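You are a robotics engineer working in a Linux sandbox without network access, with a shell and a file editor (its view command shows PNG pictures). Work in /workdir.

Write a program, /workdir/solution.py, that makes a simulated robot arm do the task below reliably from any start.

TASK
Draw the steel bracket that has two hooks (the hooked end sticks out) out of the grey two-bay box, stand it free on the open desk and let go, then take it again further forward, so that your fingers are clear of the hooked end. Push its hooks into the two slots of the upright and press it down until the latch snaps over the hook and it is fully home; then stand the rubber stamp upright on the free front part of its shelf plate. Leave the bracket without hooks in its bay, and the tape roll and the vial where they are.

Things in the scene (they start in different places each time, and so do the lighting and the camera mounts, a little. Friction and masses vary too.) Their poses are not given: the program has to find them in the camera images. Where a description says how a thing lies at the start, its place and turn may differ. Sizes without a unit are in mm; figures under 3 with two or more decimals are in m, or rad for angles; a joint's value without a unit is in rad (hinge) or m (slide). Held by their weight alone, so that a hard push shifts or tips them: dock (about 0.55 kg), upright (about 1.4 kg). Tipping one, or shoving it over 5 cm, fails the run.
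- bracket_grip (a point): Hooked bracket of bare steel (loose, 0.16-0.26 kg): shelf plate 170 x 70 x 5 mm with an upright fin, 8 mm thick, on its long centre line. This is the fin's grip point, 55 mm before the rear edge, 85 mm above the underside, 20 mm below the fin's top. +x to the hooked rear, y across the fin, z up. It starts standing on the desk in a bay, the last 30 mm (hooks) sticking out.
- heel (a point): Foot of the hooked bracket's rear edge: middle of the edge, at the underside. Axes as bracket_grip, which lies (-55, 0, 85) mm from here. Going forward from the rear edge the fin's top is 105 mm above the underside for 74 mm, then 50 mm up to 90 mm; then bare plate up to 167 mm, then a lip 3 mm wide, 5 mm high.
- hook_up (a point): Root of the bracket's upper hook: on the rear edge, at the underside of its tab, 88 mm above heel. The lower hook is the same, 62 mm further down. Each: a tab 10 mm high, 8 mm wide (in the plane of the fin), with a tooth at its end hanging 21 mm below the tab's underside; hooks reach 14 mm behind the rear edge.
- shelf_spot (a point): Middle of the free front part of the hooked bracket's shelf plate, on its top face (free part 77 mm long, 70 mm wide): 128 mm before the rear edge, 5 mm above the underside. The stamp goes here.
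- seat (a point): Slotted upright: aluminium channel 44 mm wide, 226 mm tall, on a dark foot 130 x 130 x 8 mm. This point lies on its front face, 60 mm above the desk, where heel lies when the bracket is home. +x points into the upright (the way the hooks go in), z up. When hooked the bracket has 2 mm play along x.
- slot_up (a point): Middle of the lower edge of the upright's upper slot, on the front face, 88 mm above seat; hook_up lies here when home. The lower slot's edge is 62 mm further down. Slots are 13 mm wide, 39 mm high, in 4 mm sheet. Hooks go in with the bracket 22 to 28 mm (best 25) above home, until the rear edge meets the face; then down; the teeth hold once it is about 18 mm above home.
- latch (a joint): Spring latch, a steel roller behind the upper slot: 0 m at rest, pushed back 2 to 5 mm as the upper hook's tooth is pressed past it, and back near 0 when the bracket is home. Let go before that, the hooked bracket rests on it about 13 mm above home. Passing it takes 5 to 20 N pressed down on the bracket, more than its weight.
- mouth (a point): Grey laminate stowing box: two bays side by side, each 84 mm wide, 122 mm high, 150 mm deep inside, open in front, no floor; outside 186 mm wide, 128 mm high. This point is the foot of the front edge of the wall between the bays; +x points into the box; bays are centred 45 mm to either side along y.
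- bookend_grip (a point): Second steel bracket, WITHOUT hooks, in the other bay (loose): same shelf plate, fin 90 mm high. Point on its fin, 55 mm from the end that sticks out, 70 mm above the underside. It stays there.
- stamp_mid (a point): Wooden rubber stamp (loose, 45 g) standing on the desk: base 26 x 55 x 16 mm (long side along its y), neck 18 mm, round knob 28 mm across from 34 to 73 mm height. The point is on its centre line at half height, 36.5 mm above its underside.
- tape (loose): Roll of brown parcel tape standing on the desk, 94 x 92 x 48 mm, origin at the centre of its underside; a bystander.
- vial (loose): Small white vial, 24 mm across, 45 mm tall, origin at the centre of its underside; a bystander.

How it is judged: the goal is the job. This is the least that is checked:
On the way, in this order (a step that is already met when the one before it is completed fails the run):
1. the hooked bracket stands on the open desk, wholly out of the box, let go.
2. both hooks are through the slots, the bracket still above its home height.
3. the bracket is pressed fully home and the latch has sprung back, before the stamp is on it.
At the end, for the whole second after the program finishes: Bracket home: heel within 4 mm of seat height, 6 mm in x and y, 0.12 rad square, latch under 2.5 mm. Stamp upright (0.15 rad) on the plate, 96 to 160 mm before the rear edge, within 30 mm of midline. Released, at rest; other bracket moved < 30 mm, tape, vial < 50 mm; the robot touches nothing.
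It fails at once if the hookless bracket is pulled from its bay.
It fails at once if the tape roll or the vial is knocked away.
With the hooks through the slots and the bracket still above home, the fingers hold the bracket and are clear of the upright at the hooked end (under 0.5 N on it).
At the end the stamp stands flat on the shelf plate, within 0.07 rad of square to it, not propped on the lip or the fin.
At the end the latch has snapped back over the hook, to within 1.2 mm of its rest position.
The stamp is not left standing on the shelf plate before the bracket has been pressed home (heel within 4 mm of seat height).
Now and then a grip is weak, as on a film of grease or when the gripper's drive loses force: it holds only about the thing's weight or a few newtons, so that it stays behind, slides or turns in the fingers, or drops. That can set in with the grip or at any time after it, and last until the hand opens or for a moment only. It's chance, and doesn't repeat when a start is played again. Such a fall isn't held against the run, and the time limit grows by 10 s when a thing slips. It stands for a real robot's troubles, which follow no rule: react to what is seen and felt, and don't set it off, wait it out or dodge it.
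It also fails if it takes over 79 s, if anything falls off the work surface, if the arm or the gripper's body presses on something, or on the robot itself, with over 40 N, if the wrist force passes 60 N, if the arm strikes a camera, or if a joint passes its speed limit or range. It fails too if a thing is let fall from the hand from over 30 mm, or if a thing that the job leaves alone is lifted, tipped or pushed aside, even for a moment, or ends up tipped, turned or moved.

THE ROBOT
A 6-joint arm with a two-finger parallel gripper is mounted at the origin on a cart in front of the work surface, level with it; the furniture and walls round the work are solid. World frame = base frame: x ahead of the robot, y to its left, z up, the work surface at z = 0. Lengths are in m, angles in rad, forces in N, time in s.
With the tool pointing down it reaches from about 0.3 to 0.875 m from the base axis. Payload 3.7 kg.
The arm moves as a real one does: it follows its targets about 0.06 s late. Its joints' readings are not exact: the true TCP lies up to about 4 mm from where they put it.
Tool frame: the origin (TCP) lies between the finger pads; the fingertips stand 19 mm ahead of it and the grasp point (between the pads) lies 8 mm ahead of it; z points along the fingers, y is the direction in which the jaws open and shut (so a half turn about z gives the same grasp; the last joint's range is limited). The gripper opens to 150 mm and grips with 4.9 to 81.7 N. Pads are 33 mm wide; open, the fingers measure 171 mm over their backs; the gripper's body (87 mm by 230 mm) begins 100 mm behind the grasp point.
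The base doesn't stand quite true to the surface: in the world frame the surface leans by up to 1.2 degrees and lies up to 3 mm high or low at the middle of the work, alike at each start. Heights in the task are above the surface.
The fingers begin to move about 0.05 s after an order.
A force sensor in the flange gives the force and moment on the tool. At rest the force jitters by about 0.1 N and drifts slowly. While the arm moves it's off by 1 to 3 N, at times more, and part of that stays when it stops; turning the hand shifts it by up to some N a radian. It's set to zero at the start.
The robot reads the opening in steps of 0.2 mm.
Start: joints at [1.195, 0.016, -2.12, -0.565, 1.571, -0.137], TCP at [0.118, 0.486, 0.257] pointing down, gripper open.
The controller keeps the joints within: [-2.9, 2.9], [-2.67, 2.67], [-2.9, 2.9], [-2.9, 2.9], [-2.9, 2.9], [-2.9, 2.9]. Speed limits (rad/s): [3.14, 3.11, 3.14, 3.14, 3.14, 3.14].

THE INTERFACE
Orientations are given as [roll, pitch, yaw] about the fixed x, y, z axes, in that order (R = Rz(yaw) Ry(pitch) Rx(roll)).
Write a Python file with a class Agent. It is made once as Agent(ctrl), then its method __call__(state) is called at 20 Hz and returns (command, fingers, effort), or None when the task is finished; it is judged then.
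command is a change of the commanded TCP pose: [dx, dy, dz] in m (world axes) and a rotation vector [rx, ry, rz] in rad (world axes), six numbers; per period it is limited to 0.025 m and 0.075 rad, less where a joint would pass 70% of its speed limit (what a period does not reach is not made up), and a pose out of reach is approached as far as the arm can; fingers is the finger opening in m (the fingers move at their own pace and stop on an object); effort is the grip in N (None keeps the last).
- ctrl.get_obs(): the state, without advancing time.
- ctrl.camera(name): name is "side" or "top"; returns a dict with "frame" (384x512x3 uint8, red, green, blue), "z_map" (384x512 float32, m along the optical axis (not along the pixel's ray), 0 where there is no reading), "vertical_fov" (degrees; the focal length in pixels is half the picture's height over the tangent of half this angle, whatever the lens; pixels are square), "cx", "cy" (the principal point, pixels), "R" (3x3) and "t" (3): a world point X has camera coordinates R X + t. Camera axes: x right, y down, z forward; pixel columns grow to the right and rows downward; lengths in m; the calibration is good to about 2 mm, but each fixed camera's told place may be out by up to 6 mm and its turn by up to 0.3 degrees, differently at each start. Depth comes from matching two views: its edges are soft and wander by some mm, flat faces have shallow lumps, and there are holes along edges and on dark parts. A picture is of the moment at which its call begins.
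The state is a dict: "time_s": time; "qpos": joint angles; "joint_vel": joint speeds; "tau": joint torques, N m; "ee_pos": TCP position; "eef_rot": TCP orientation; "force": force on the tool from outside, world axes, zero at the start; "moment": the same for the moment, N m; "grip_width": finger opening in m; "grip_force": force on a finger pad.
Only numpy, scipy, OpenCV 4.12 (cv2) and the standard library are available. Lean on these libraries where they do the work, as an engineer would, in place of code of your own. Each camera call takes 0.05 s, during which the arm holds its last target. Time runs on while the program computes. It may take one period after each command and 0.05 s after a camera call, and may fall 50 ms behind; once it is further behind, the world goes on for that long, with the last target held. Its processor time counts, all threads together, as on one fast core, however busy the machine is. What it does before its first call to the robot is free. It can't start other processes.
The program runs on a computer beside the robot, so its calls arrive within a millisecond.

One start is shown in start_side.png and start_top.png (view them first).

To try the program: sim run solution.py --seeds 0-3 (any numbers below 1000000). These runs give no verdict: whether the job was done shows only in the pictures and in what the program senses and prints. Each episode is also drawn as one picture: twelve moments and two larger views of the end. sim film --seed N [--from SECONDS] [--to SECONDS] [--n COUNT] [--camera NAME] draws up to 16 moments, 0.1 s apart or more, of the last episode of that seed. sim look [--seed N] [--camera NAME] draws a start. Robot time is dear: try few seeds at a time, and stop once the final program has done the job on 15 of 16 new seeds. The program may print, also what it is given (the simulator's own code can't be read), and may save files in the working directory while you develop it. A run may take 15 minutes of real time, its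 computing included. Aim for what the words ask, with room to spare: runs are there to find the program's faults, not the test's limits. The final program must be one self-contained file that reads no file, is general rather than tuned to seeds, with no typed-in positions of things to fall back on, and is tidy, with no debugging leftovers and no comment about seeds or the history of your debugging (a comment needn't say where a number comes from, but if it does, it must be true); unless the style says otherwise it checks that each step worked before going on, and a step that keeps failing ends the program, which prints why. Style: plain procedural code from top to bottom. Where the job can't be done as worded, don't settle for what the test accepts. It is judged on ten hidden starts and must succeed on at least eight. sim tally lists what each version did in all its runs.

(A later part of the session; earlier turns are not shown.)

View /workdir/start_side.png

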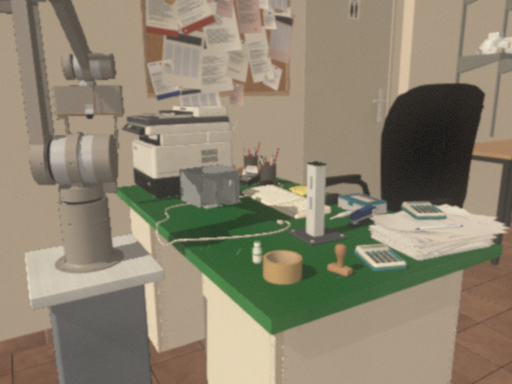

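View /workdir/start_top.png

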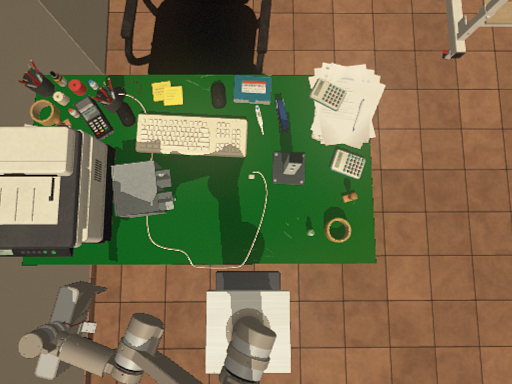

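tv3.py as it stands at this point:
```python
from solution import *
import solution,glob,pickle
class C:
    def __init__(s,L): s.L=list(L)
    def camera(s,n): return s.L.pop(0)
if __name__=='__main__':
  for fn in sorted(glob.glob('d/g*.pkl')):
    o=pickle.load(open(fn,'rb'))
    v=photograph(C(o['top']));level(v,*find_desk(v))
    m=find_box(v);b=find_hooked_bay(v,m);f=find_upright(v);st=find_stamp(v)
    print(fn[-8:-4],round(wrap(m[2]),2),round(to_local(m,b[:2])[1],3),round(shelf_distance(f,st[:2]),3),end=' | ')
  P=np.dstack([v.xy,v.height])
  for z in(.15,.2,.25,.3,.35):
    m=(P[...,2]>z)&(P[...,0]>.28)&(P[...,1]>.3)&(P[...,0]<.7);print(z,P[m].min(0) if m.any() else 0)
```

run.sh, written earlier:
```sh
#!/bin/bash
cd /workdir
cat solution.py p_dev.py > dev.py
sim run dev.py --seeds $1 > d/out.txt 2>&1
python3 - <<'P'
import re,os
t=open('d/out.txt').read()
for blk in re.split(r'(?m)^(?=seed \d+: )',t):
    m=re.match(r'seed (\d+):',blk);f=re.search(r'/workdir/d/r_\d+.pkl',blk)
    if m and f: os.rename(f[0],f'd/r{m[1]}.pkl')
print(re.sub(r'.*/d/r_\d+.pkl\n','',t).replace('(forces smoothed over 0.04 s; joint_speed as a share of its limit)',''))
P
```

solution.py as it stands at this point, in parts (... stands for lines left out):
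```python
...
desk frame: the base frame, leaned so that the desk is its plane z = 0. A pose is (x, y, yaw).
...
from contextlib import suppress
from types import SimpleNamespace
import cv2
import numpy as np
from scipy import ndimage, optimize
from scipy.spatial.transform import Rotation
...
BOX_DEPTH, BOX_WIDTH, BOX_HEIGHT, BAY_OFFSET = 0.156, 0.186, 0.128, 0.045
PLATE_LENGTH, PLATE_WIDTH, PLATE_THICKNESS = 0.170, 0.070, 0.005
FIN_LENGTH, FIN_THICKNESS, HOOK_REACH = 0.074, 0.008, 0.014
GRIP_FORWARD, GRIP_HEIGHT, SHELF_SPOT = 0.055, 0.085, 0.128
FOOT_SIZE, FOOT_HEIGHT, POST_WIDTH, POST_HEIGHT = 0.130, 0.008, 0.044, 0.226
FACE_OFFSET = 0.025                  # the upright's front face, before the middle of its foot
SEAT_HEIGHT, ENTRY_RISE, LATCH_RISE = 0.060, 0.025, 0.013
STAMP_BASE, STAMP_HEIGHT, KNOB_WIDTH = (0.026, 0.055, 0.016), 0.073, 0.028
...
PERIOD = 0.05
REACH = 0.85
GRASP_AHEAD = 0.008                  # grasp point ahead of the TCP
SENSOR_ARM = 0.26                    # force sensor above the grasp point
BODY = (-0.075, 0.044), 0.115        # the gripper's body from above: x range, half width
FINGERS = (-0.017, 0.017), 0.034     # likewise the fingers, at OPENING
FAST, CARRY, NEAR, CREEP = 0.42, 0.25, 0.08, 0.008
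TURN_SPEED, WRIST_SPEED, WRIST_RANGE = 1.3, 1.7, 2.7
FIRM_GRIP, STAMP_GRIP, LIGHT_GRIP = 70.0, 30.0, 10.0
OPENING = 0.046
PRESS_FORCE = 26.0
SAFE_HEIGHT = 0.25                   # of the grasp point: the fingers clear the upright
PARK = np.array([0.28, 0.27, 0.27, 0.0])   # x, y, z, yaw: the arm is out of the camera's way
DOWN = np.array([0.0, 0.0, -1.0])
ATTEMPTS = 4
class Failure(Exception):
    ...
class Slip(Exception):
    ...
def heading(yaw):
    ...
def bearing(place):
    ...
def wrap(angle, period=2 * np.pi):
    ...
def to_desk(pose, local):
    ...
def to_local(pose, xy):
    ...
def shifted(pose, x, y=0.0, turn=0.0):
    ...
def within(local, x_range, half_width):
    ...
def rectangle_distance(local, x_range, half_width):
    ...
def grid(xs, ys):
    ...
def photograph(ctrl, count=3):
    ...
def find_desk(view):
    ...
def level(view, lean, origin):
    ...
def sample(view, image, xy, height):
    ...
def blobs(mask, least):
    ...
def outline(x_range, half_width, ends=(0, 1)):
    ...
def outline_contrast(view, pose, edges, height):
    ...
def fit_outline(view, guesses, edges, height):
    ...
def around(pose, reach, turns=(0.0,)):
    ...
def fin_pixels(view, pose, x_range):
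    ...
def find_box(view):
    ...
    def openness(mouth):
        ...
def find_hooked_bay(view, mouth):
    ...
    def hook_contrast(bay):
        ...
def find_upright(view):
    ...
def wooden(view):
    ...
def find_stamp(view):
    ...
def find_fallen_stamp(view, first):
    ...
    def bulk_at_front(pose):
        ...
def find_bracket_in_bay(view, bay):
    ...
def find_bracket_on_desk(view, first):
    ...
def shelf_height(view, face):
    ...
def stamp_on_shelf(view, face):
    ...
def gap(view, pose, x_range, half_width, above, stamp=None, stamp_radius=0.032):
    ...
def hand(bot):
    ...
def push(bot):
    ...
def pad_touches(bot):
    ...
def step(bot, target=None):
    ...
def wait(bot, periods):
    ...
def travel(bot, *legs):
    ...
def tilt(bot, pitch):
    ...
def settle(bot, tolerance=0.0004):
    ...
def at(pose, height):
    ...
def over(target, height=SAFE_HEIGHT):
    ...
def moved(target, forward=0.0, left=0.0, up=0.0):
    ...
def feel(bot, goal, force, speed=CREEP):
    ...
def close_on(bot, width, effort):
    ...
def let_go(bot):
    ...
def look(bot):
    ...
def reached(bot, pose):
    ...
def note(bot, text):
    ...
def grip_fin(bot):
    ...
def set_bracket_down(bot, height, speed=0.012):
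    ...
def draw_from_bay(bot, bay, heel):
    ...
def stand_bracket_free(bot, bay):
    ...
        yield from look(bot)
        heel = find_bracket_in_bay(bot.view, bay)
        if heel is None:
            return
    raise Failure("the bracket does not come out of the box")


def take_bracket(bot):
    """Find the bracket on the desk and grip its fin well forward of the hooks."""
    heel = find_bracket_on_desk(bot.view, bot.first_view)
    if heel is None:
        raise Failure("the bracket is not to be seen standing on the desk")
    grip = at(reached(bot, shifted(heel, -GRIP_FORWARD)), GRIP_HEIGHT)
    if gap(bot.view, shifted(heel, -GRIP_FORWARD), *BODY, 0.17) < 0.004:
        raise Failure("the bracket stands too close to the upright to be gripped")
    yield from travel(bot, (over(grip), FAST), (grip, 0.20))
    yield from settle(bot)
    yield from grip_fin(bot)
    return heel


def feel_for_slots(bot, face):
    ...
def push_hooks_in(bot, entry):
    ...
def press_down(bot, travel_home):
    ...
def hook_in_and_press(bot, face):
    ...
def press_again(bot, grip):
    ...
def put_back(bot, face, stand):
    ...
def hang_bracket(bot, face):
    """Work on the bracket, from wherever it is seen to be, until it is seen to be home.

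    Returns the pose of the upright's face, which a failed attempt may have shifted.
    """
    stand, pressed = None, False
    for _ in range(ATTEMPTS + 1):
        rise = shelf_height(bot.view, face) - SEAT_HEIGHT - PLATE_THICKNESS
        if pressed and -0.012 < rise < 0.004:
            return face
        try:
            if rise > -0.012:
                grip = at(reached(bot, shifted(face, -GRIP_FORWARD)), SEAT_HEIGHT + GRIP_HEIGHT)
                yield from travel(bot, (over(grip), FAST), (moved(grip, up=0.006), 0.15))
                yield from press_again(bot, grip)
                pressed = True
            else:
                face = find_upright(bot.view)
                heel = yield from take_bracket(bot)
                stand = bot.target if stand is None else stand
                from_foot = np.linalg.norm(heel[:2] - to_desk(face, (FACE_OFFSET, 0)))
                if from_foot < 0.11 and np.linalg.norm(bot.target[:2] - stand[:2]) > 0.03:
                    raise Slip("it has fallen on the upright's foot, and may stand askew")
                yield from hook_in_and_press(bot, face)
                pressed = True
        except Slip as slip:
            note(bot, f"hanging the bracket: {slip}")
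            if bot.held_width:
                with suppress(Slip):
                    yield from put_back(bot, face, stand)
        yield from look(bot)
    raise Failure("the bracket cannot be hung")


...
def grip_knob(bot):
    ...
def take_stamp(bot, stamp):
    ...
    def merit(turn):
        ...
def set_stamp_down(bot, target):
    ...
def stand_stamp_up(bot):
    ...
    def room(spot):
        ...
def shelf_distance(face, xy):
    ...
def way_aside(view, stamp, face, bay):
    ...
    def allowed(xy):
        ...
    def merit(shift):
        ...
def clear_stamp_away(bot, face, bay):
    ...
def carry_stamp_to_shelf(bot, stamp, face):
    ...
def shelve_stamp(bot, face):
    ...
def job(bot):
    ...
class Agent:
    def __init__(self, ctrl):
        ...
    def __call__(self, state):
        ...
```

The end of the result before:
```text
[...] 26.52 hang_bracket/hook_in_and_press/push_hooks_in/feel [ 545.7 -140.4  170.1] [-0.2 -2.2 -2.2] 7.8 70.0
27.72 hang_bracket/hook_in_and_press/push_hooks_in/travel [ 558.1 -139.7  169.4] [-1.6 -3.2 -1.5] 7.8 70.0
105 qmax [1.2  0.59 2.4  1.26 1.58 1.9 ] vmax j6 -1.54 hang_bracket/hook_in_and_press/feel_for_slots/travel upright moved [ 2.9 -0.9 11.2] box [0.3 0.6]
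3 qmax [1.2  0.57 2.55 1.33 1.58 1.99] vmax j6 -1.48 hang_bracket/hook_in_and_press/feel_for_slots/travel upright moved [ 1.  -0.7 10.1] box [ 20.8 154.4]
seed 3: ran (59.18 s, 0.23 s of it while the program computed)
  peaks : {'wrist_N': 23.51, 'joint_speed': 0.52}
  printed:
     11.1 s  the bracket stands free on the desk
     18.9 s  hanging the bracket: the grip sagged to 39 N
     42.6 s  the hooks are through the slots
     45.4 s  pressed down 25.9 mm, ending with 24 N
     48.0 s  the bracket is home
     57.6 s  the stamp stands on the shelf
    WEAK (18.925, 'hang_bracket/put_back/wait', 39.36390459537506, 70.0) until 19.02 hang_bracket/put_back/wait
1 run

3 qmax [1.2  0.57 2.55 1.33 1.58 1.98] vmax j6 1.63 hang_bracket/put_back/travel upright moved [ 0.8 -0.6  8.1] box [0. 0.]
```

```bash
cd /workdir; python3 - <<'E'
import ast,re
s=open('solution.py').read();t=ast.parse(s)
names=[n.name for n in t.body if isinstance(n,(ast.FunctionDef,ast.ClassDef))]+[x.id for n in t.body if isinstance(n,ast.Assign) for x in ast.walk(n.targets[0]) if isinstance(x,ast.Name)]
print('unused',[n for n in names if len(re.findall(r'\b'+n+r'\b',s))<2],'maxlen',max(map(len,s.split('\n'))),len(s.split('\n')),re.findall('DBG|seed|open\(',s))
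E
sed -n 1,60p solution.py; sim run solution.py --seeds 200-207 | sed 's/(forces smoothed.*limit)//'
```

```text
unused ['Agent'] maxlen 113 894 []
"""Hang the hooked bracket on the upright and stand the stamp on its shelf.

The top camera finds things to some millimetres; touch does the rest. All places are in the
desk frame: the base frame, leaned so that the desk is its plane z = 0. A pose is (x, y, yaw).
Whatever moves the robot is a generator that yields one command per control period.
"""
from contextlib import suppress
from types import SimpleNamespace

import cv2
import numpy as np
from scipy import ndimage, optimize
from scipy.spatial.transform import Rotation

cv2.setNumThreads(1)

# The things (m).
BOX_DEPTH, BOX_WIDTH, BOX_HEIGHT, BAY_OFFSET = 0.156, 0.186, 0.128, 0.045
PLATE_LENGTH, PLATE_WIDTH, PLATE_THICKNESS = 0.170, 0.070, 0.005
FIN_LENGTH, FIN_THICKNESS, HOOK_REACH = 0.074, 0.008, 0.014
GRIP_FORWARD, GRIP_HEIGHT, SHELF_SPOT = 0.055, 0.085, 0.128
FOOT_SIZE, FOOT_HEIGHT, POST_WIDTH, POST_HEIGHT = 0.130, 0.008, 0.044, 0.226
FACE_OFFSET = 0.025                  # the upright's front face, before the middle of its foot
SEAT_HEIGHT, ENTRY_RISE, LATCH_RISE = 0.060, 0.025, 0.013
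STAMP_BASE, STAMP_HEIGHT, KNOB_WIDTH = (0.026, 0.055, 0.016), 0.073, 0.028

# The robot (m, rad, s, N).
PERIOD = 0.05
REACH = 0.85
GRASP_AHEAD = 0.008                  # grasp point ahead of the TCP
SENSOR_ARM = 0.26                    # force sensor above the grasp point
BODY = (-0.075, 0.044), 0.115        # the gripper's body from above: x range, half width
FINGERS = (-0.017, 0.017), 0.034     # likewise the fingers, at OPENING
FAST, CARRY, NEAR, CREEP = 0.42, 0.25, 0.08, 0.008
TURN_SPEED, WRIST_SPEED, WRIST_RANGE = 1.3, 1.7, 2.7
FIRM_GRIP, STAMP_GRIP, LIGHT_GRIP = 70.0, 30.0, 10.0
OPENING = 0.046
PRESS_FORCE = 26.0
SAFE_HEIGHT = 0.25                   # of the grasp point: the fingers clear the upright
PARK = np.array([0.28, 0.27, 0.27, 0.0])   # x, y, z, yaw: the arm is out of the camera's way
DOWN = np.array([0.0, 0.0, -1.0])
ATTEMPTS = 4


class Failure(Exception):
    """A step cannot be done; the program ends and prints why."""


class Slip(Exception):
    """The thing in the hand is lost or no longer lies as it was gripped."""


# ---------------------------------------------------------------- geometry

def heading(yaw):
    return np.array([np.cos(yaw), np.sin(yaw)])


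def bearing(place):
    return np.arctan2(place[1], place[0])
seed 200: ran (43.43 s, 0.18 s of it while the program computed)
  peaks : {'wrist_N': 23.6, 'joint_speed': 0.45}
  printed:
     11.1 s  the bracket stands free on the desk
     26.9 s  the hooks are through the slots
     29.6 s  pressed down 23.8 mm, ending with 24 N
     32.1 s  the bracket is home
     42.0 s  the stamp stands on the shelf
seed 201: ran (42.98 s, 0.13 s of it while the program computed)
  peaks : {'wrist_N': 21.69, 'joint_speed': 0.47}
  printed:
     11.0 s  the bracket stands free on the desk
     26.7 s  the hooks are through the slots
     29.3 s  pressed down 22.9 mm, ending with 23 N
     31.8 s  the bracket is home
     41.5 s  the stamp stands on the shelf
seed 202: ran (43.43 s, 0.08 s of it while the program computed)
  peaks : {'wrist_N': 22.74, 'joint_speed': 0.54}
  printed:
     10.8 s  the bracket stands free on the desk
     26.7 s  the hooks are through the slots
     29.2 s  pressed down 23.3 mm, ending with 23 N
     31.9 s  the bracket is home
     42.0 s  the stamp stands on the shelf
seed 203: ran (50.51 s, 0.16 s of it while the program computed)
  peaks : {'wrist_N': 22.9, 'joint_speed': 0.54}
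  printed:
     11.0 s  the bracket stands free on the desk
     11.0 s  the stamp is in the bracket's way: moving it aside
     34.5 s  the hooks are through the slots
     37.0 s  pressed down 23.1 mm, ending with 24 N
     39.6 s  the bracket is home
     49.1 s  the stamp stands on the shelf
seed 204: ran (43.68 s, 0.13 s of it while the program computed)
  peaks : {'wrist_N': 24.01, 'joint_speed': 0.5}
  printed:
     11.2 s  the bracket stands free on the desk
     27.3 s  the hooks are through the slots
     29.9 s  pressed down 24.8 mm, ending with 24 N
     32.5 s  the bracket is home
     42.2 s  the stamp stands on the shelf
seed 205: ran (58.97 s, 0.22 s of it while the program computed)
  peaks : {'wrist_N': 22.3, 'joint_speed': 0.51}
  printed:
     11.3 s  the bracket stands free on the desk
     19.4 s  hanging the bracket: the grip sagged to 23 N
     42.7 s  the hooks are through the slots
     45.4 s  pressed down 24.6 mm, ending with 23 N
     48.1 s  the bracket is home
     57.5 s  the stamp stands on the shelf
seed 206: ran (42.75 s, 0.2 s of it while the program computed)
  peaks : {'wrist_N': 22.62, 'joint_speed': 0.53}
  printed:
     10.8 s  the bracket stands free on the desk
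     26.6 s  the hooks are through the slots
     29.2 s  pressed down 23.8 mm, ending with 23 N
     31.9 s  the bracket is home
     41.3 s  the stamp stands on the shelf
seed 207: ran (43.79 s, 0.19 s of it while the program computed)
  peaks : {'wrist_N': 22.44, 'joint_speed': 0.52}
  printed:
     10.8 s  the bracket stands free on the desk
     27.1 s  the hooks are through the slots
     29.8 s  pressed down 25.1 mm, ending with 24 N
     32.4 s  the bracket is home
     42.3 s  the stamp stands on the shelf
seed 200 drawn, picture: /workdir/pics/film_112_200.png
seed 201 drawn, picture: /workdir/pics/film_112_201.png
seed 202 drawn, picture: /workdir/pics/film_112_202.png
seed 203 drawn, picture: /workdir/pics/film_112_203.png
seed 204 drawn, picture: /workdir/pics/film_112_204.png
seed 205 drawn, picture: /workdir/pics/film_112_205.png
seed 206 drawn, picture: /workdir/pics/film_112_206.png
seed 207 drawn, picture: /workdir/pics/film_112_207.png
8 run
<stdin>:4: SyntaxWarning: invalid escape sequence '\('
```

```bash
cd /workdir; sim run solution.py --seeds 208-215 | sed 's/(forces smoothed.*limit)//' | grep -v drawn; sim tally | tail -12; python3 - <<'E'
import cv2,glob,numpy as np
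T=[]
for s in range(200,216):
    im=cv2.imread(sorted(glob.glob(f'pics/film_*_{s}.png'))[-1])
    a=cv2.resize(im[800:990,150:460],None,fx=1.3,fy=1.3);b=cv2.resize(im[830:1020,790:1100],None,fx=1.3,fy=1.3)
    t=np.vstack([a,b]);cv2.putText(t,str(s),(5,22),0,.8,(255,255,255),2);T.append(t)
for k in(0,1): cv2.imwrite(f'd/F{k}.png',np.vstack([np.hstack(T[i:i+4]) for i in(8*k,8*k+4)]))
E
```

View /workdir/d/F0.png

View /workdir/d/F1.png

```text
seed 208: ran (43.08 s, 0.17 s of it while the program computed)
  peaks : {'wrist_N': 23.13, 'joint_speed': 0.46}
  printed:
     10.8 s  the bracket stands free on the desk
     26.7 s  the hooks are through the slots
     29.3 s  pressed down 24.4 mm, ending with 23 N
     31.8 s  the bracket is home
     41.6 s  the stamp stands on the shelf
seed 209: ran (42.66 s, 0.16 s of it while the program computed)
  peaks : {'wrist_N': 23.16, 'joint_speed': 0.5}
  printed:
     10.6 s  the bracket stands free on the desk
     25.8 s  the hooks are through the slots
     28.7 s  pressed down 26.4 mm, ending with 24 N
     31.2 s  the bracket is home
     41.2 s  the stamp stands on the shelf
seed 210: ran (12.67 s, 0.17 s of it while the program computed)
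  peaks : {'wrist_N': 7.87, 'joint_speed': 0.4}
  printed:
     11.1 s  the bracket stands free on the desk
     11.1 s  giving up: the bracket stands too close to the upright to be gripped
seed 211: ran (43.43 s, 0.17 s of it while the program computed)
  peaks : {'wrist_N': 24.0, 'joint_speed': 0.49}
  printed:
     10.9 s  the bracket stands free on the desk
     27.1 s  the hooks are through the slots
     29.6 s  pressed down 23.9 mm, ending with 24 N
     32.1 s  the bracket is home
     42.0 s  the stamp stands on the shelf
seed 212: ran (51.63 s, 0.12 s of it while the program computed)
  peaks : {'wrist_N': 22.83, 'joint_speed': 0.55}
  printed:
     10.9 s  the bracket stands free on the desk
     10.9 s  the stamp is in the bracket's way: moving it aside
     35.0 s  the hooks are through the slots
     38.0 s  pressed down 28.0 mm, ending with 24 N
     40.6 s  the bracket is home
     50.2 s  the stamp stands on the shelf
seed 213: ran (52.8 s, 0.15 s of it while the program computed)
  peaks : {'wrist_N': 22.94, 'joint_speed': 0.43}
  printed:
     20.0 s  the bracket stands free on the desk
     36.4 s  the hooks are through the slots
     38.9 s  pressed down 23.4 mm, ending with 24 N
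     41.2 s  the bracket is home
     51.4 s  the stamp stands on the shelf
seed 214: ran (44.57 s, 0.17 s of it while the program computed)
  peaks : {'wrist_N': 23.01, 'joint_speed': 0.48}
  printed:
     11.1 s  the bracket stands free on the desk
     27.6 s  the hooks are through the slots
     30.4 s  pressed down 26.5 mm, ending with 24 N
     32.9 s  the bracket is home
     43.1 s  the stamp stands on the shelf
seed 215: ran (44.41 s, 0.16 s of it while the program computed)
  peaks : {'wrist_N': 22.58, 'joint_speed': 0.47}
  printed:
     11.0 s  the bracket stands free on the desk
     27.2 s  the hooks are through the slots
     30.0 s  pressed down 24.9 mm, ending with 24 N
     32.6 s  the bracket is home
     43.0 s  the stamp stands on the shelf
8 run
version 9, dev.py: 2 runs, on seeds 2,8; peak wrist force 23 N, highest fall 62 mm, largest shift of a thing to be left alone 0 mm
version 10, dev.py: 1 runs, on seeds 3; peak wrist force 24 N, highest fall 84 mm, largest shift of a thing to be left alone 16 mm
version 11, dev.py: 2 runs, on seeds 3,8; peak wrist force 60 N, highest fall 18 mm, largest shift of a thing to be left alone 5 mm
version 12, dev.py: 4 runs, on seeds 14-16,51; peak wrist force 26 N, highest fall 0 mm, largest shift of a thing to be left alone 0 mm
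version 13, solution.py: 8 runs, on seeds 100-107; peak wrist force 71 N, highest fall 8 mm, largest shift of a thing to be left alone 39 mm
version 14, dev.py: 1 runs, on seeds 105; peak wrist force 7 N, highest fall 0 mm, largest shift of a thing to be left alone 39 mm
version 15, dev.py: 2 runs, on seeds 1,105; peak wrist force 23 N, highest fall 0 mm, largest shift of a thing to be left alone 0 mm
version 16, dev.py: 1 runs, on seeds 105; peak wrist force 29 N, highest fall 0 mm, largest shift of a thing to be left alone 0 mm
version 17, dev.py: 1 runs, on seeds 105; peak wrist force 22 N, highest fall 0 mm, largest shift of a thing to be left alone 0 mm
version 18, dev.py: 1 runs, on seeds 3; peak wrist force 24 N, highest fall 0 mm, largest shift of a thing to be left alone 0 mm
version 19, dev.py: 1 runs, on seeds 3; peak wrist force 24 N, highest fall 0 mm, largest shift of a thing to be left alone 0 mm
version 20, solution.py as it stands: 16 runs, on seeds 200-215; peak wrist force 24 N, highest fall 0 mm, largest shift of a thing to be left alone 0 mm
```

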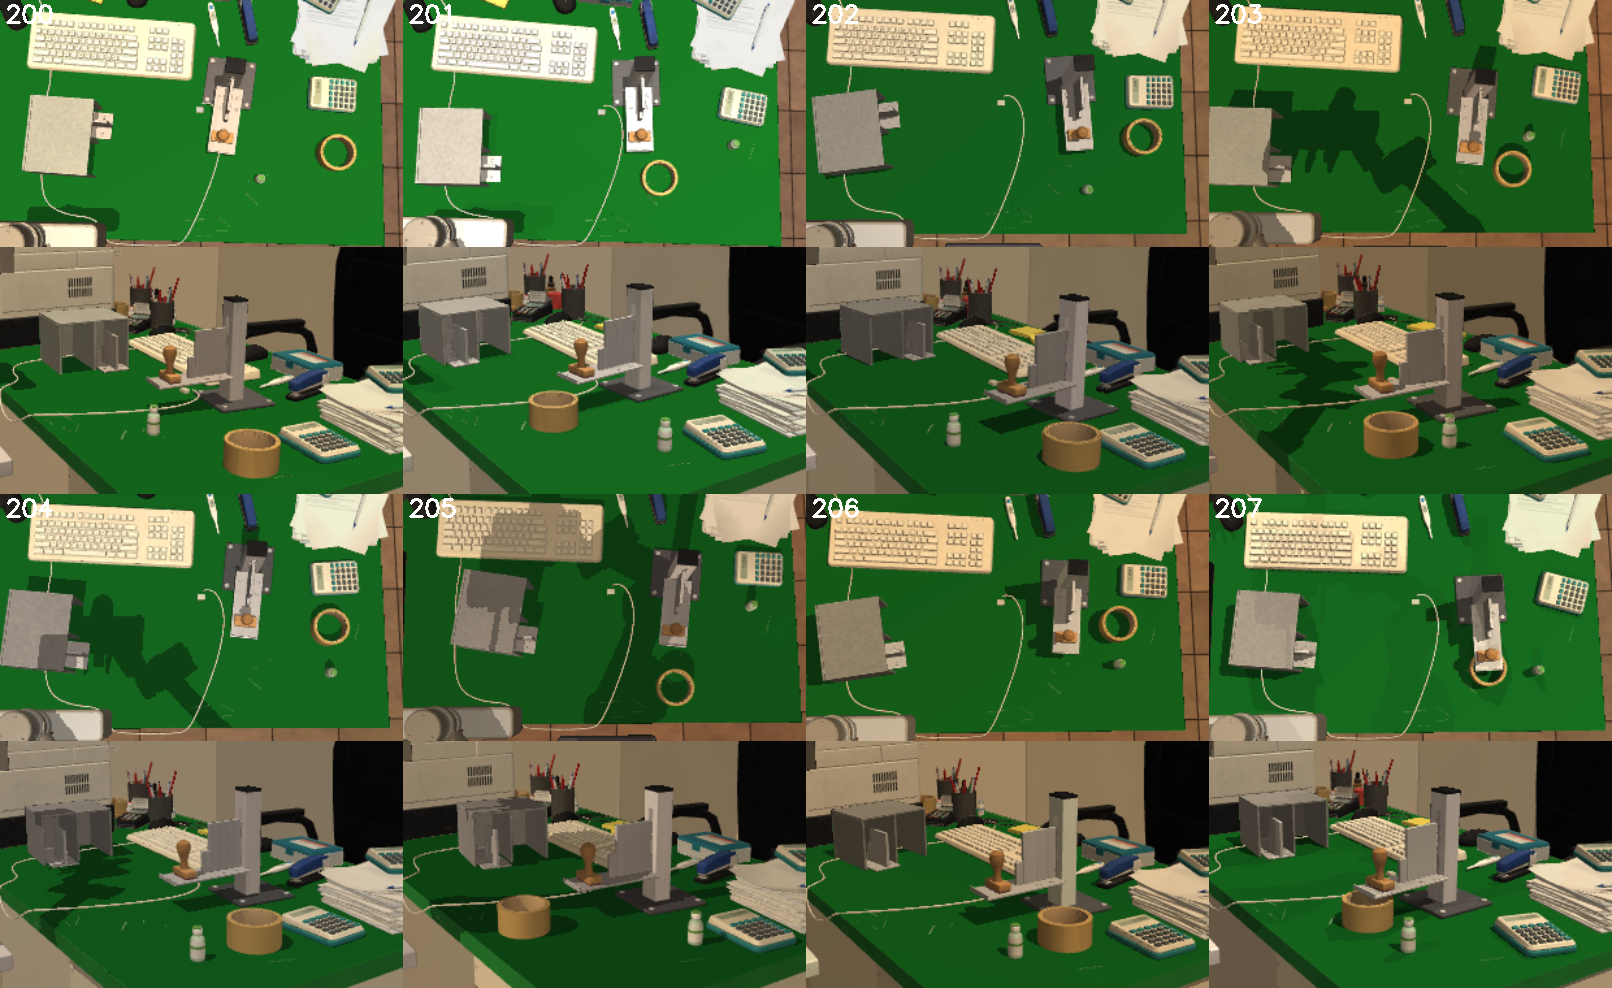

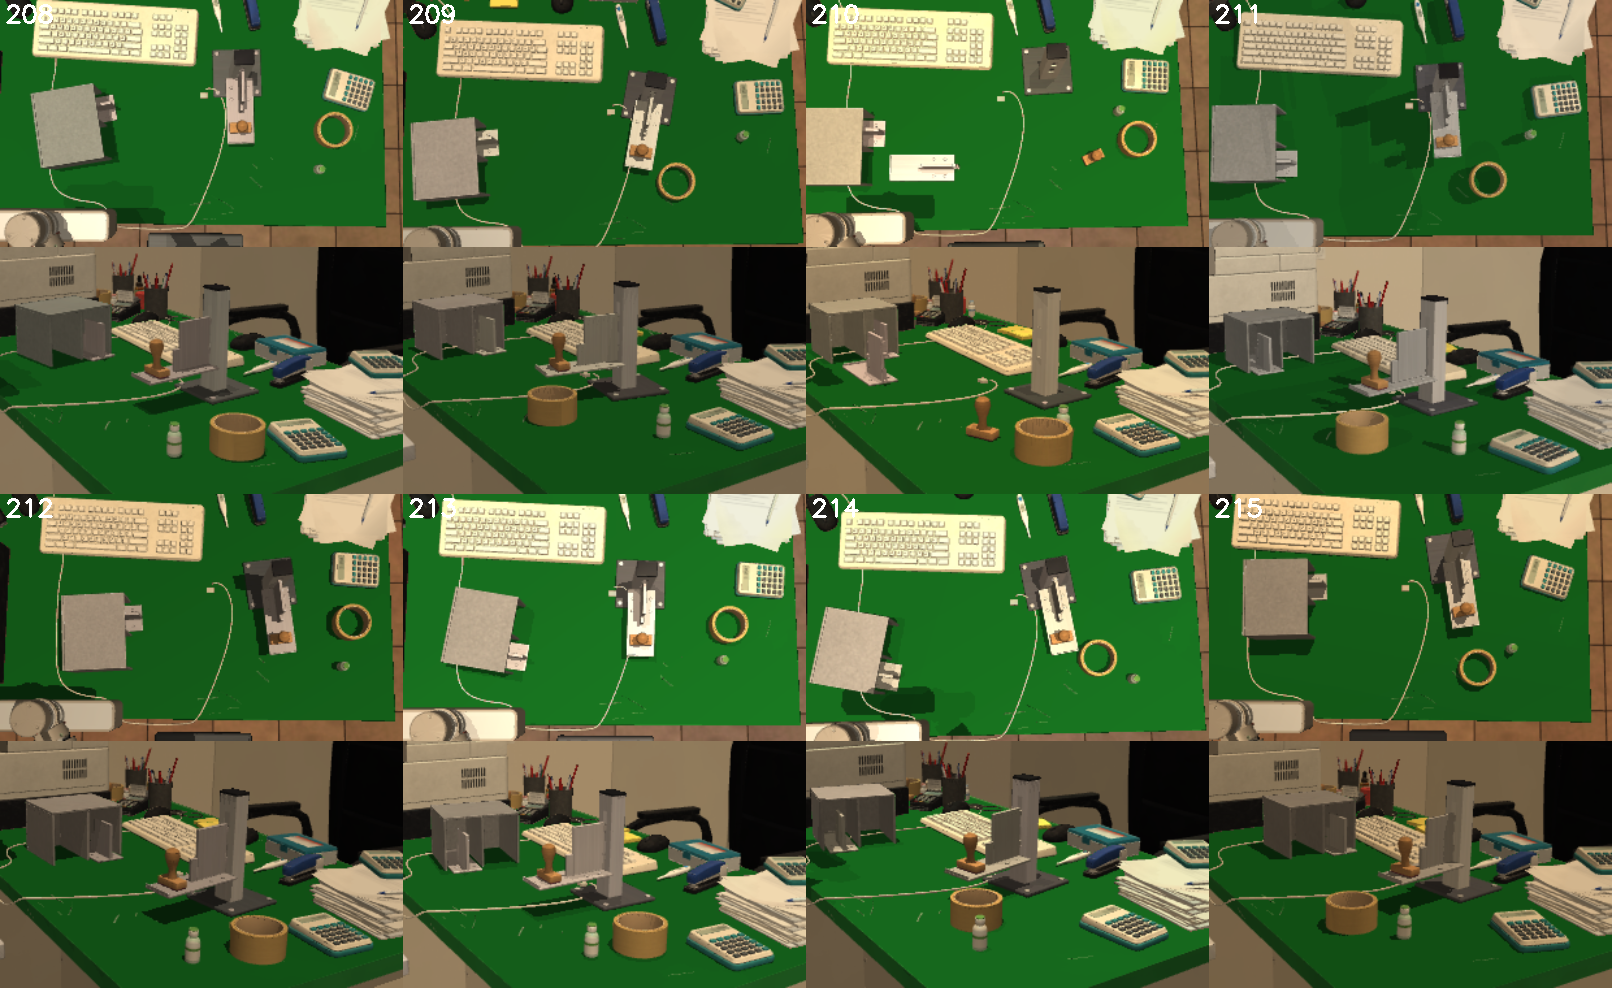

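```bash
cd /workdir; python3 - <<'E'
s=open('p_mot.py').read()
s=s.replace("def take_bracket(bot):","def take_bracket(bot, face):").replace("take_bracket(bot)\n","take_bracket(bot, face)\n")
s=s.replace('''    if gap(bot.view, shifted(heel, -GRIP_FORWARD), *BODY, 0.17) < 0.004:
''','''    post = to_desk(face, outline((0, POST_WIDTH), POST_WIDTH / 2)[:, :2])
    if rectangle_distance(to_local(shifted(heel, -GRIP_FORWARD), post), *BODY).min() < 0.006:
''')
open('p_mot.py','w').write(s)
E
cp solution.py d/prev.py; cat p_head.py p_vis.py p_mot.py > solution.py; diff d/prev.py solution.py; ./run.sh 210 | grep -v drawn
python3 - <<'E'
from solution import *
import pickle
from tv3 import C
L,S=pickle.load(open('d/r210.pkl','rb'));T=[s for n,s in S if n=='top']
v0=photograph(C(T[:3]));D=find_desk(v0);level(v0,*D);v=level(photograph(C(T[3:6])),*D)
h=find_bracket_on_desk(v,v0);g=shifted(h,-.055);m=v.in_reach&(v.height>.17)&(v.height<.241)
d=rectangle_distance(to_local(g,v.xy[m]),*BODY);print(h,np.c_[v.xy[m],v.height[m],d][np.argsort(d)[:4]].round(3))
E
```

```text
554c554
< def take_bracket(bot):
---
> def take_bracket(bot, face):
560c560,561
<     if gap(bot.view, shifted(heel, -GRIP_FORWARD), *BODY, 0.17) < 0.004:
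---
>     post = to_desk(face, outline((0, POST_WIDTH), POST_WIDTH / 2)[:, :2])
>     if rectangle_distance(to_local(shifted(heel, -GRIP_FORWARD), post), *BODY).min() < 0.006:
704c705
<                 heel = yield from take_bracket(bot)
---
>                 heel = yield from take_bracket(bot, face)
seed 210: ran (44.1 s, 0.15 s of it while the program computed)
  peaks : {'wrist_N': 22.54, 'joint_speed': 0.52}
  printed:
     11.2 s  the bracket stands free on the desk
     27.7 s  the hooks are through the slots
     30.4 s  pressed down 24.0 mm, ending with 24 N
     33.0 s  the bracket is home
     42.5 s  the stamp stands on the shelf
    WEAK (36.8, 'carry_stamp_to_shelf/travel', 21.682908725497327, 30.0) until 40.25 carry_stamp_to_shelf/set_stamp_down/let_go
1 run

[0.41084322 0.09841033 4.69672904] [[0.302 0.228 0.211 0.   ]
 [0.304 0.208 0.191 0.   ]
 [0.305 0.199 0.221 0.   ]
 [0.298 0.175 0.231 0.   ]]
```

```bash
cd /workdir; (sim run solution.py --seeds 300-307; sim run solution.py --seeds 308-315) | sed 's/(forces smoothed.*limit)//' | grep -vE "drawn|printed|stands free|through the slots|is home"; sim tally | tail -2; python3 - <<'E'
import cv2,glob,numpy as np
T=[]
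for s in range(300,316):
    im=cv2.imread(sorted(glob.glob(f'pics/film_*_{s}.png'))[-1])
    a=cv2.resize(im[800:990,150:460],None,fx=1.3,fy=1.3);b=cv2.resize(im[830:1020,790:1100],None,fx=1.3,fy=1.3)
    t=np.vstack([a,b]);cv2.putText(t,str(s),(5,22),0,.8,(0,0,255),2);T.append(t)
for k in(0,1): cv2.imwrite(f'd/F{k}.png',np.vstack([np.hstack(T[i:i+4]) for i in(8*k,8*k+4)]))
E
```

View /workdir/d/F0.png

View /workdir/d/F1.png

```text
seed 300: ran (43.8 s, 0.15 s of it while the program computed)
  peaks : {'wrist_N': 23.07, 'joint_speed': 0.49}
     29.4 s  pressed down 24.3 mm, ending with 23 N
     42.4 s  the stamp stands on the shelf
seed 301: ran (45.23 s, 0.17 s of it while the program computed)
  peaks : {'wrist_N': 23.63, 'joint_speed': 0.5}
     30.9 s  pressed down 25.8 mm, ending with 24 N
     43.8 s  the stamp stands on the shelf
seed 302: ran (43.7 s, 0.15 s of it while the program computed)
  peaks : {'wrist_N': 22.26, 'joint_speed': 0.51}
     29.9 s  pressed down 24.3 mm, ending with 23 N
     42.2 s  the stamp stands on the shelf
seed 303: ran (44.08 s, 0.17 s of it while the program computed)
  peaks : {'wrist_N': 22.76, 'joint_speed': 0.5}
     29.5 s  pressed down 24.4 mm, ending with 23 N
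     42.6 s  the stamp stands on the shelf
seed 304: ran (43.84 s, 0.14 s of it while the program computed)
  peaks : {'wrist_N': 22.86, 'joint_speed': 0.48}
     30.0 s  pressed down 23.1 mm, ending with 24 N
     42.4 s  the stamp stands on the shelf
seed 305: ran (42.61 s, 0.16 s of it while the program computed)
  peaks : {'wrist_N': 23.19, 'joint_speed': 0.52}
     29.0 s  pressed down 23.9 mm, ending with 24 N
     41.2 s  the stamp stands on the shelf
seed 306: ran (44.4 s, 0.15 s of it while the program computed)
  peaks : {'wrist_N': 22.79, 'joint_speed': 0.48}
     30.6 s  pressed down 23.6 mm, ending with 24 N
     43.0 s  the stamp stands on the shelf
seed 307: ran (43.38 s, 0.18 s of it while the program computed)
  peaks : {'wrist_N': 23.05, 'joint_speed': 0.46}
     29.9 s  pressed down 23.7 mm, ending with 24 N
     41.9 s  the stamp stands on the shelf
8 run
seed 308: ran (55.37 s, 0.17 s of it while the program computed)
  peaks : {'wrist_N': 22.68, 'joint_speed': 0.44}
     17.1 s  hanging the bracket: the grip sagged to 24 N
     41.9 s  pressed down 25.4 mm, ending with 24 N
     53.9 s  the stamp stands on the shelf
seed 309: ran (44.61 s, 0.16 s of it while the program computed)
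  peaks : {'wrist_N': 22.67, 'joint_speed': 0.54}
     30.2 s  pressed down 29.2 mm, ending with 23 N
     43.2 s  the stamp stands on the shelf
seed 310: ran (43.49 s, 0.14 s of it while the program computed)
  peaks : {'wrist_N': 23.07, 'joint_speed': 0.45}
     29.7 s  pressed down 24.6 mm, ending with 24 N
     42.0 s  the stamp stands on the shelf
seed 311: ran (43.22 s, 0.12 s of it while the program computed)
  peaks : {'wrist_N': 23.0, 'joint_speed': 0.5}
     29.6 s  pressed down 23.9 mm, ending with 23 N
     41.8 s  the stamp stands on the shelf
seed 312: ran (50.86 s, 0.21 s of it while the program computed)
  peaks : {'wrist_N': 22.49, 'joint_speed': 0.54}
     10.8 s  the stamp is in the bracket's way: moving it aside
     37.2 s  pressed down 23.9 mm, ending with 24 N
     49.4 s  the stamp stands on the shelf
seed 313: ran (43.63 s, 0.13 s of it while the program computed)
  peaks : {'wrist_N': 23.15, 'joint_speed': 0.5}
     29.6 s  pressed down 26.0 mm, ending with 23 N
     42.2 s  the stamp stands on the shelf
seed 314: ran (43.45 s, 0.15 s of it while the program computed)
  peaks : {'wrist_N': 22.92, 'joint_speed': 0.49}
     29.6 s  pressed down 24.3 mm, ending with 23 N
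     42.0 s  the stamp stands on the shelf
seed 315: ran (43.37 s, 0.17 s of it while the program computed)
  peaks : {'wrist_N': 23.12, 'joint_speed': 0.49}
     29.7 s  pressed down 23.9 mm, ending with 24 N
     41.9 s  the stamp stands on the shelf
8 run
version 21, dev.py: 1 runs, on seeds 210; peak wrist force 22 N, highest fall 0 mm, largest shift of a thing to be left alone 0 mm
version 22, solution.py as it stands: 16 runs, on seeds 300-315; peak wrist force 24 N, highest fall 0 mm, largest shift of a thing to be left alone 0 mm
```

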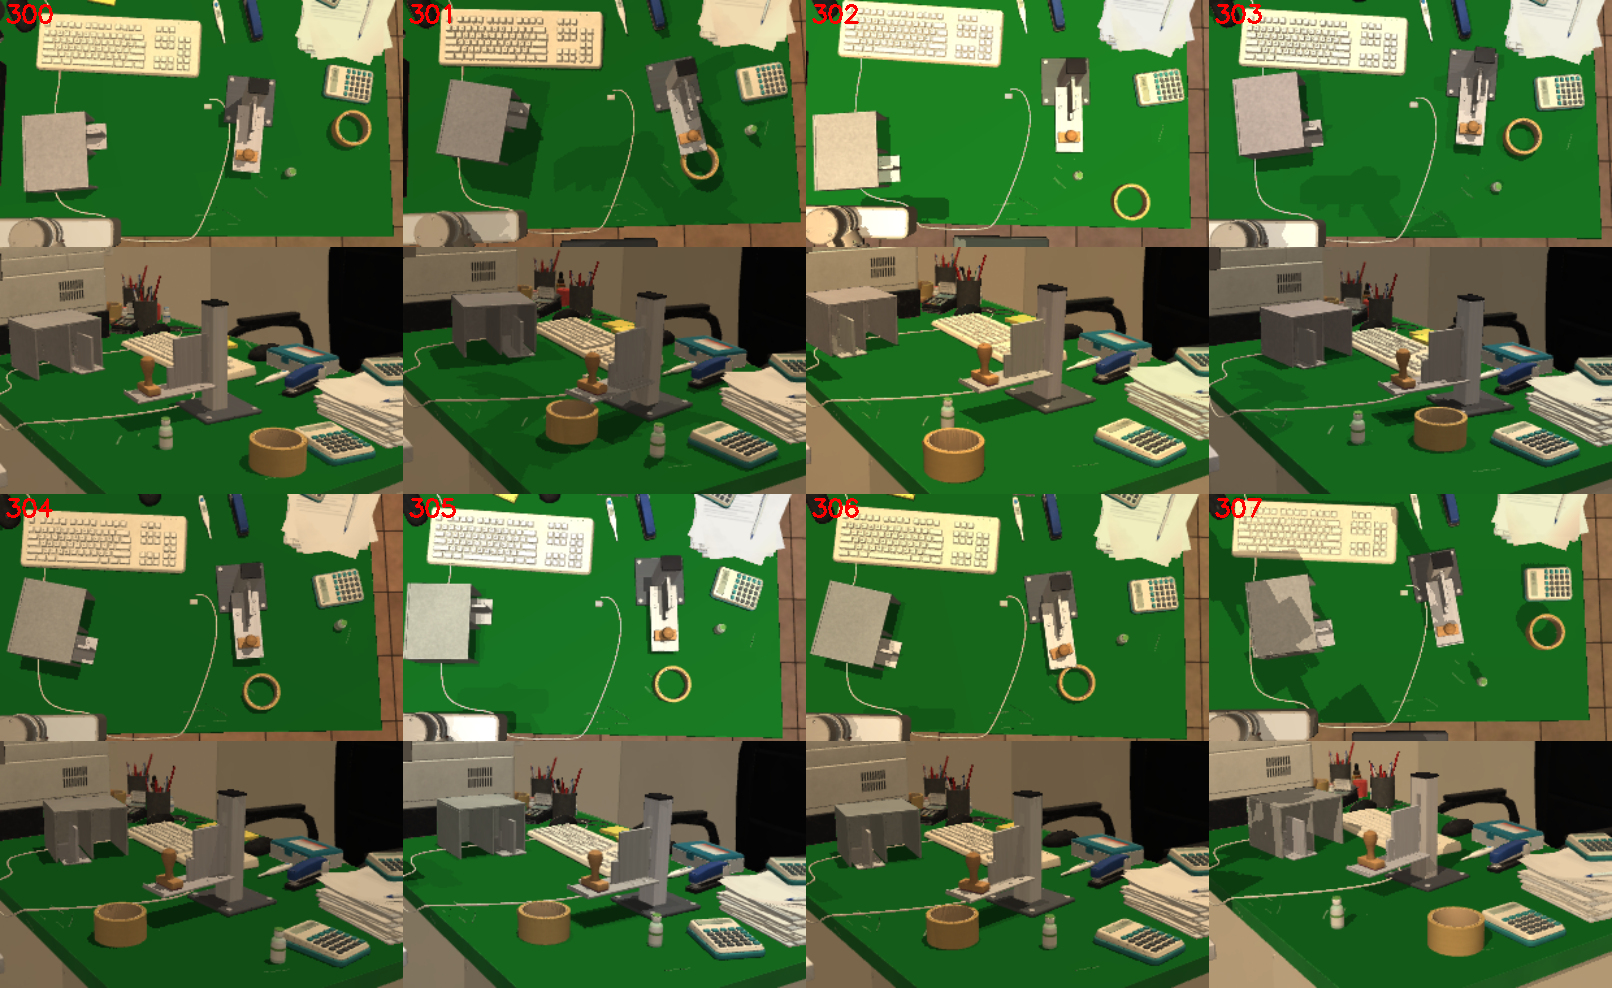

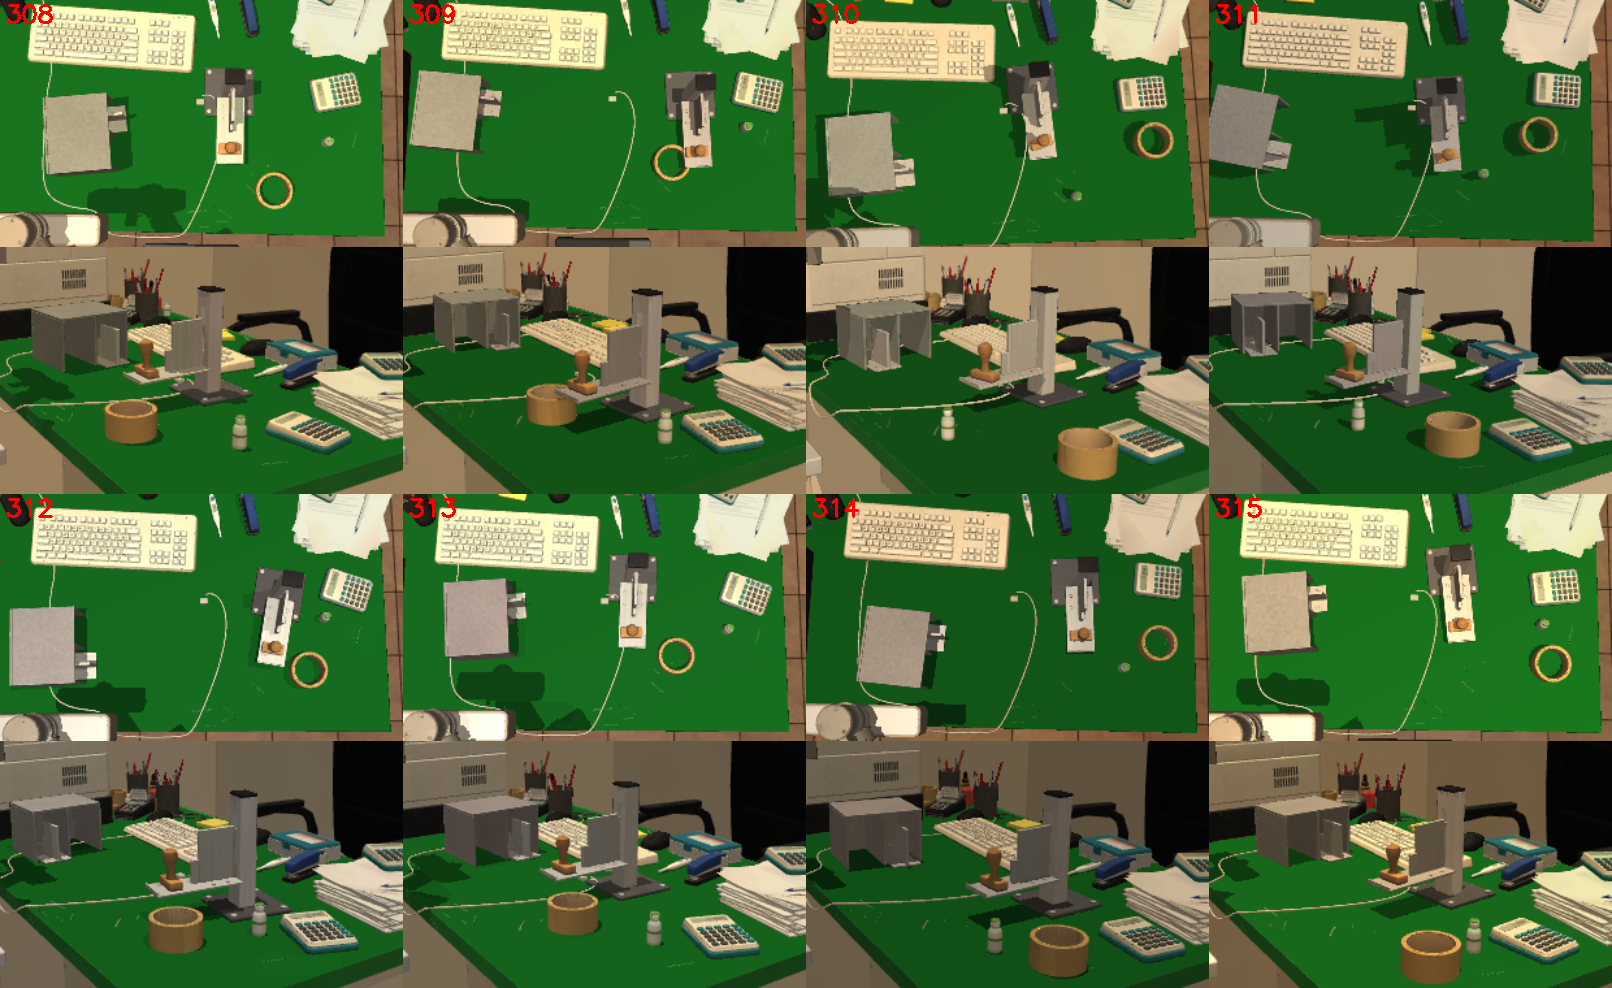

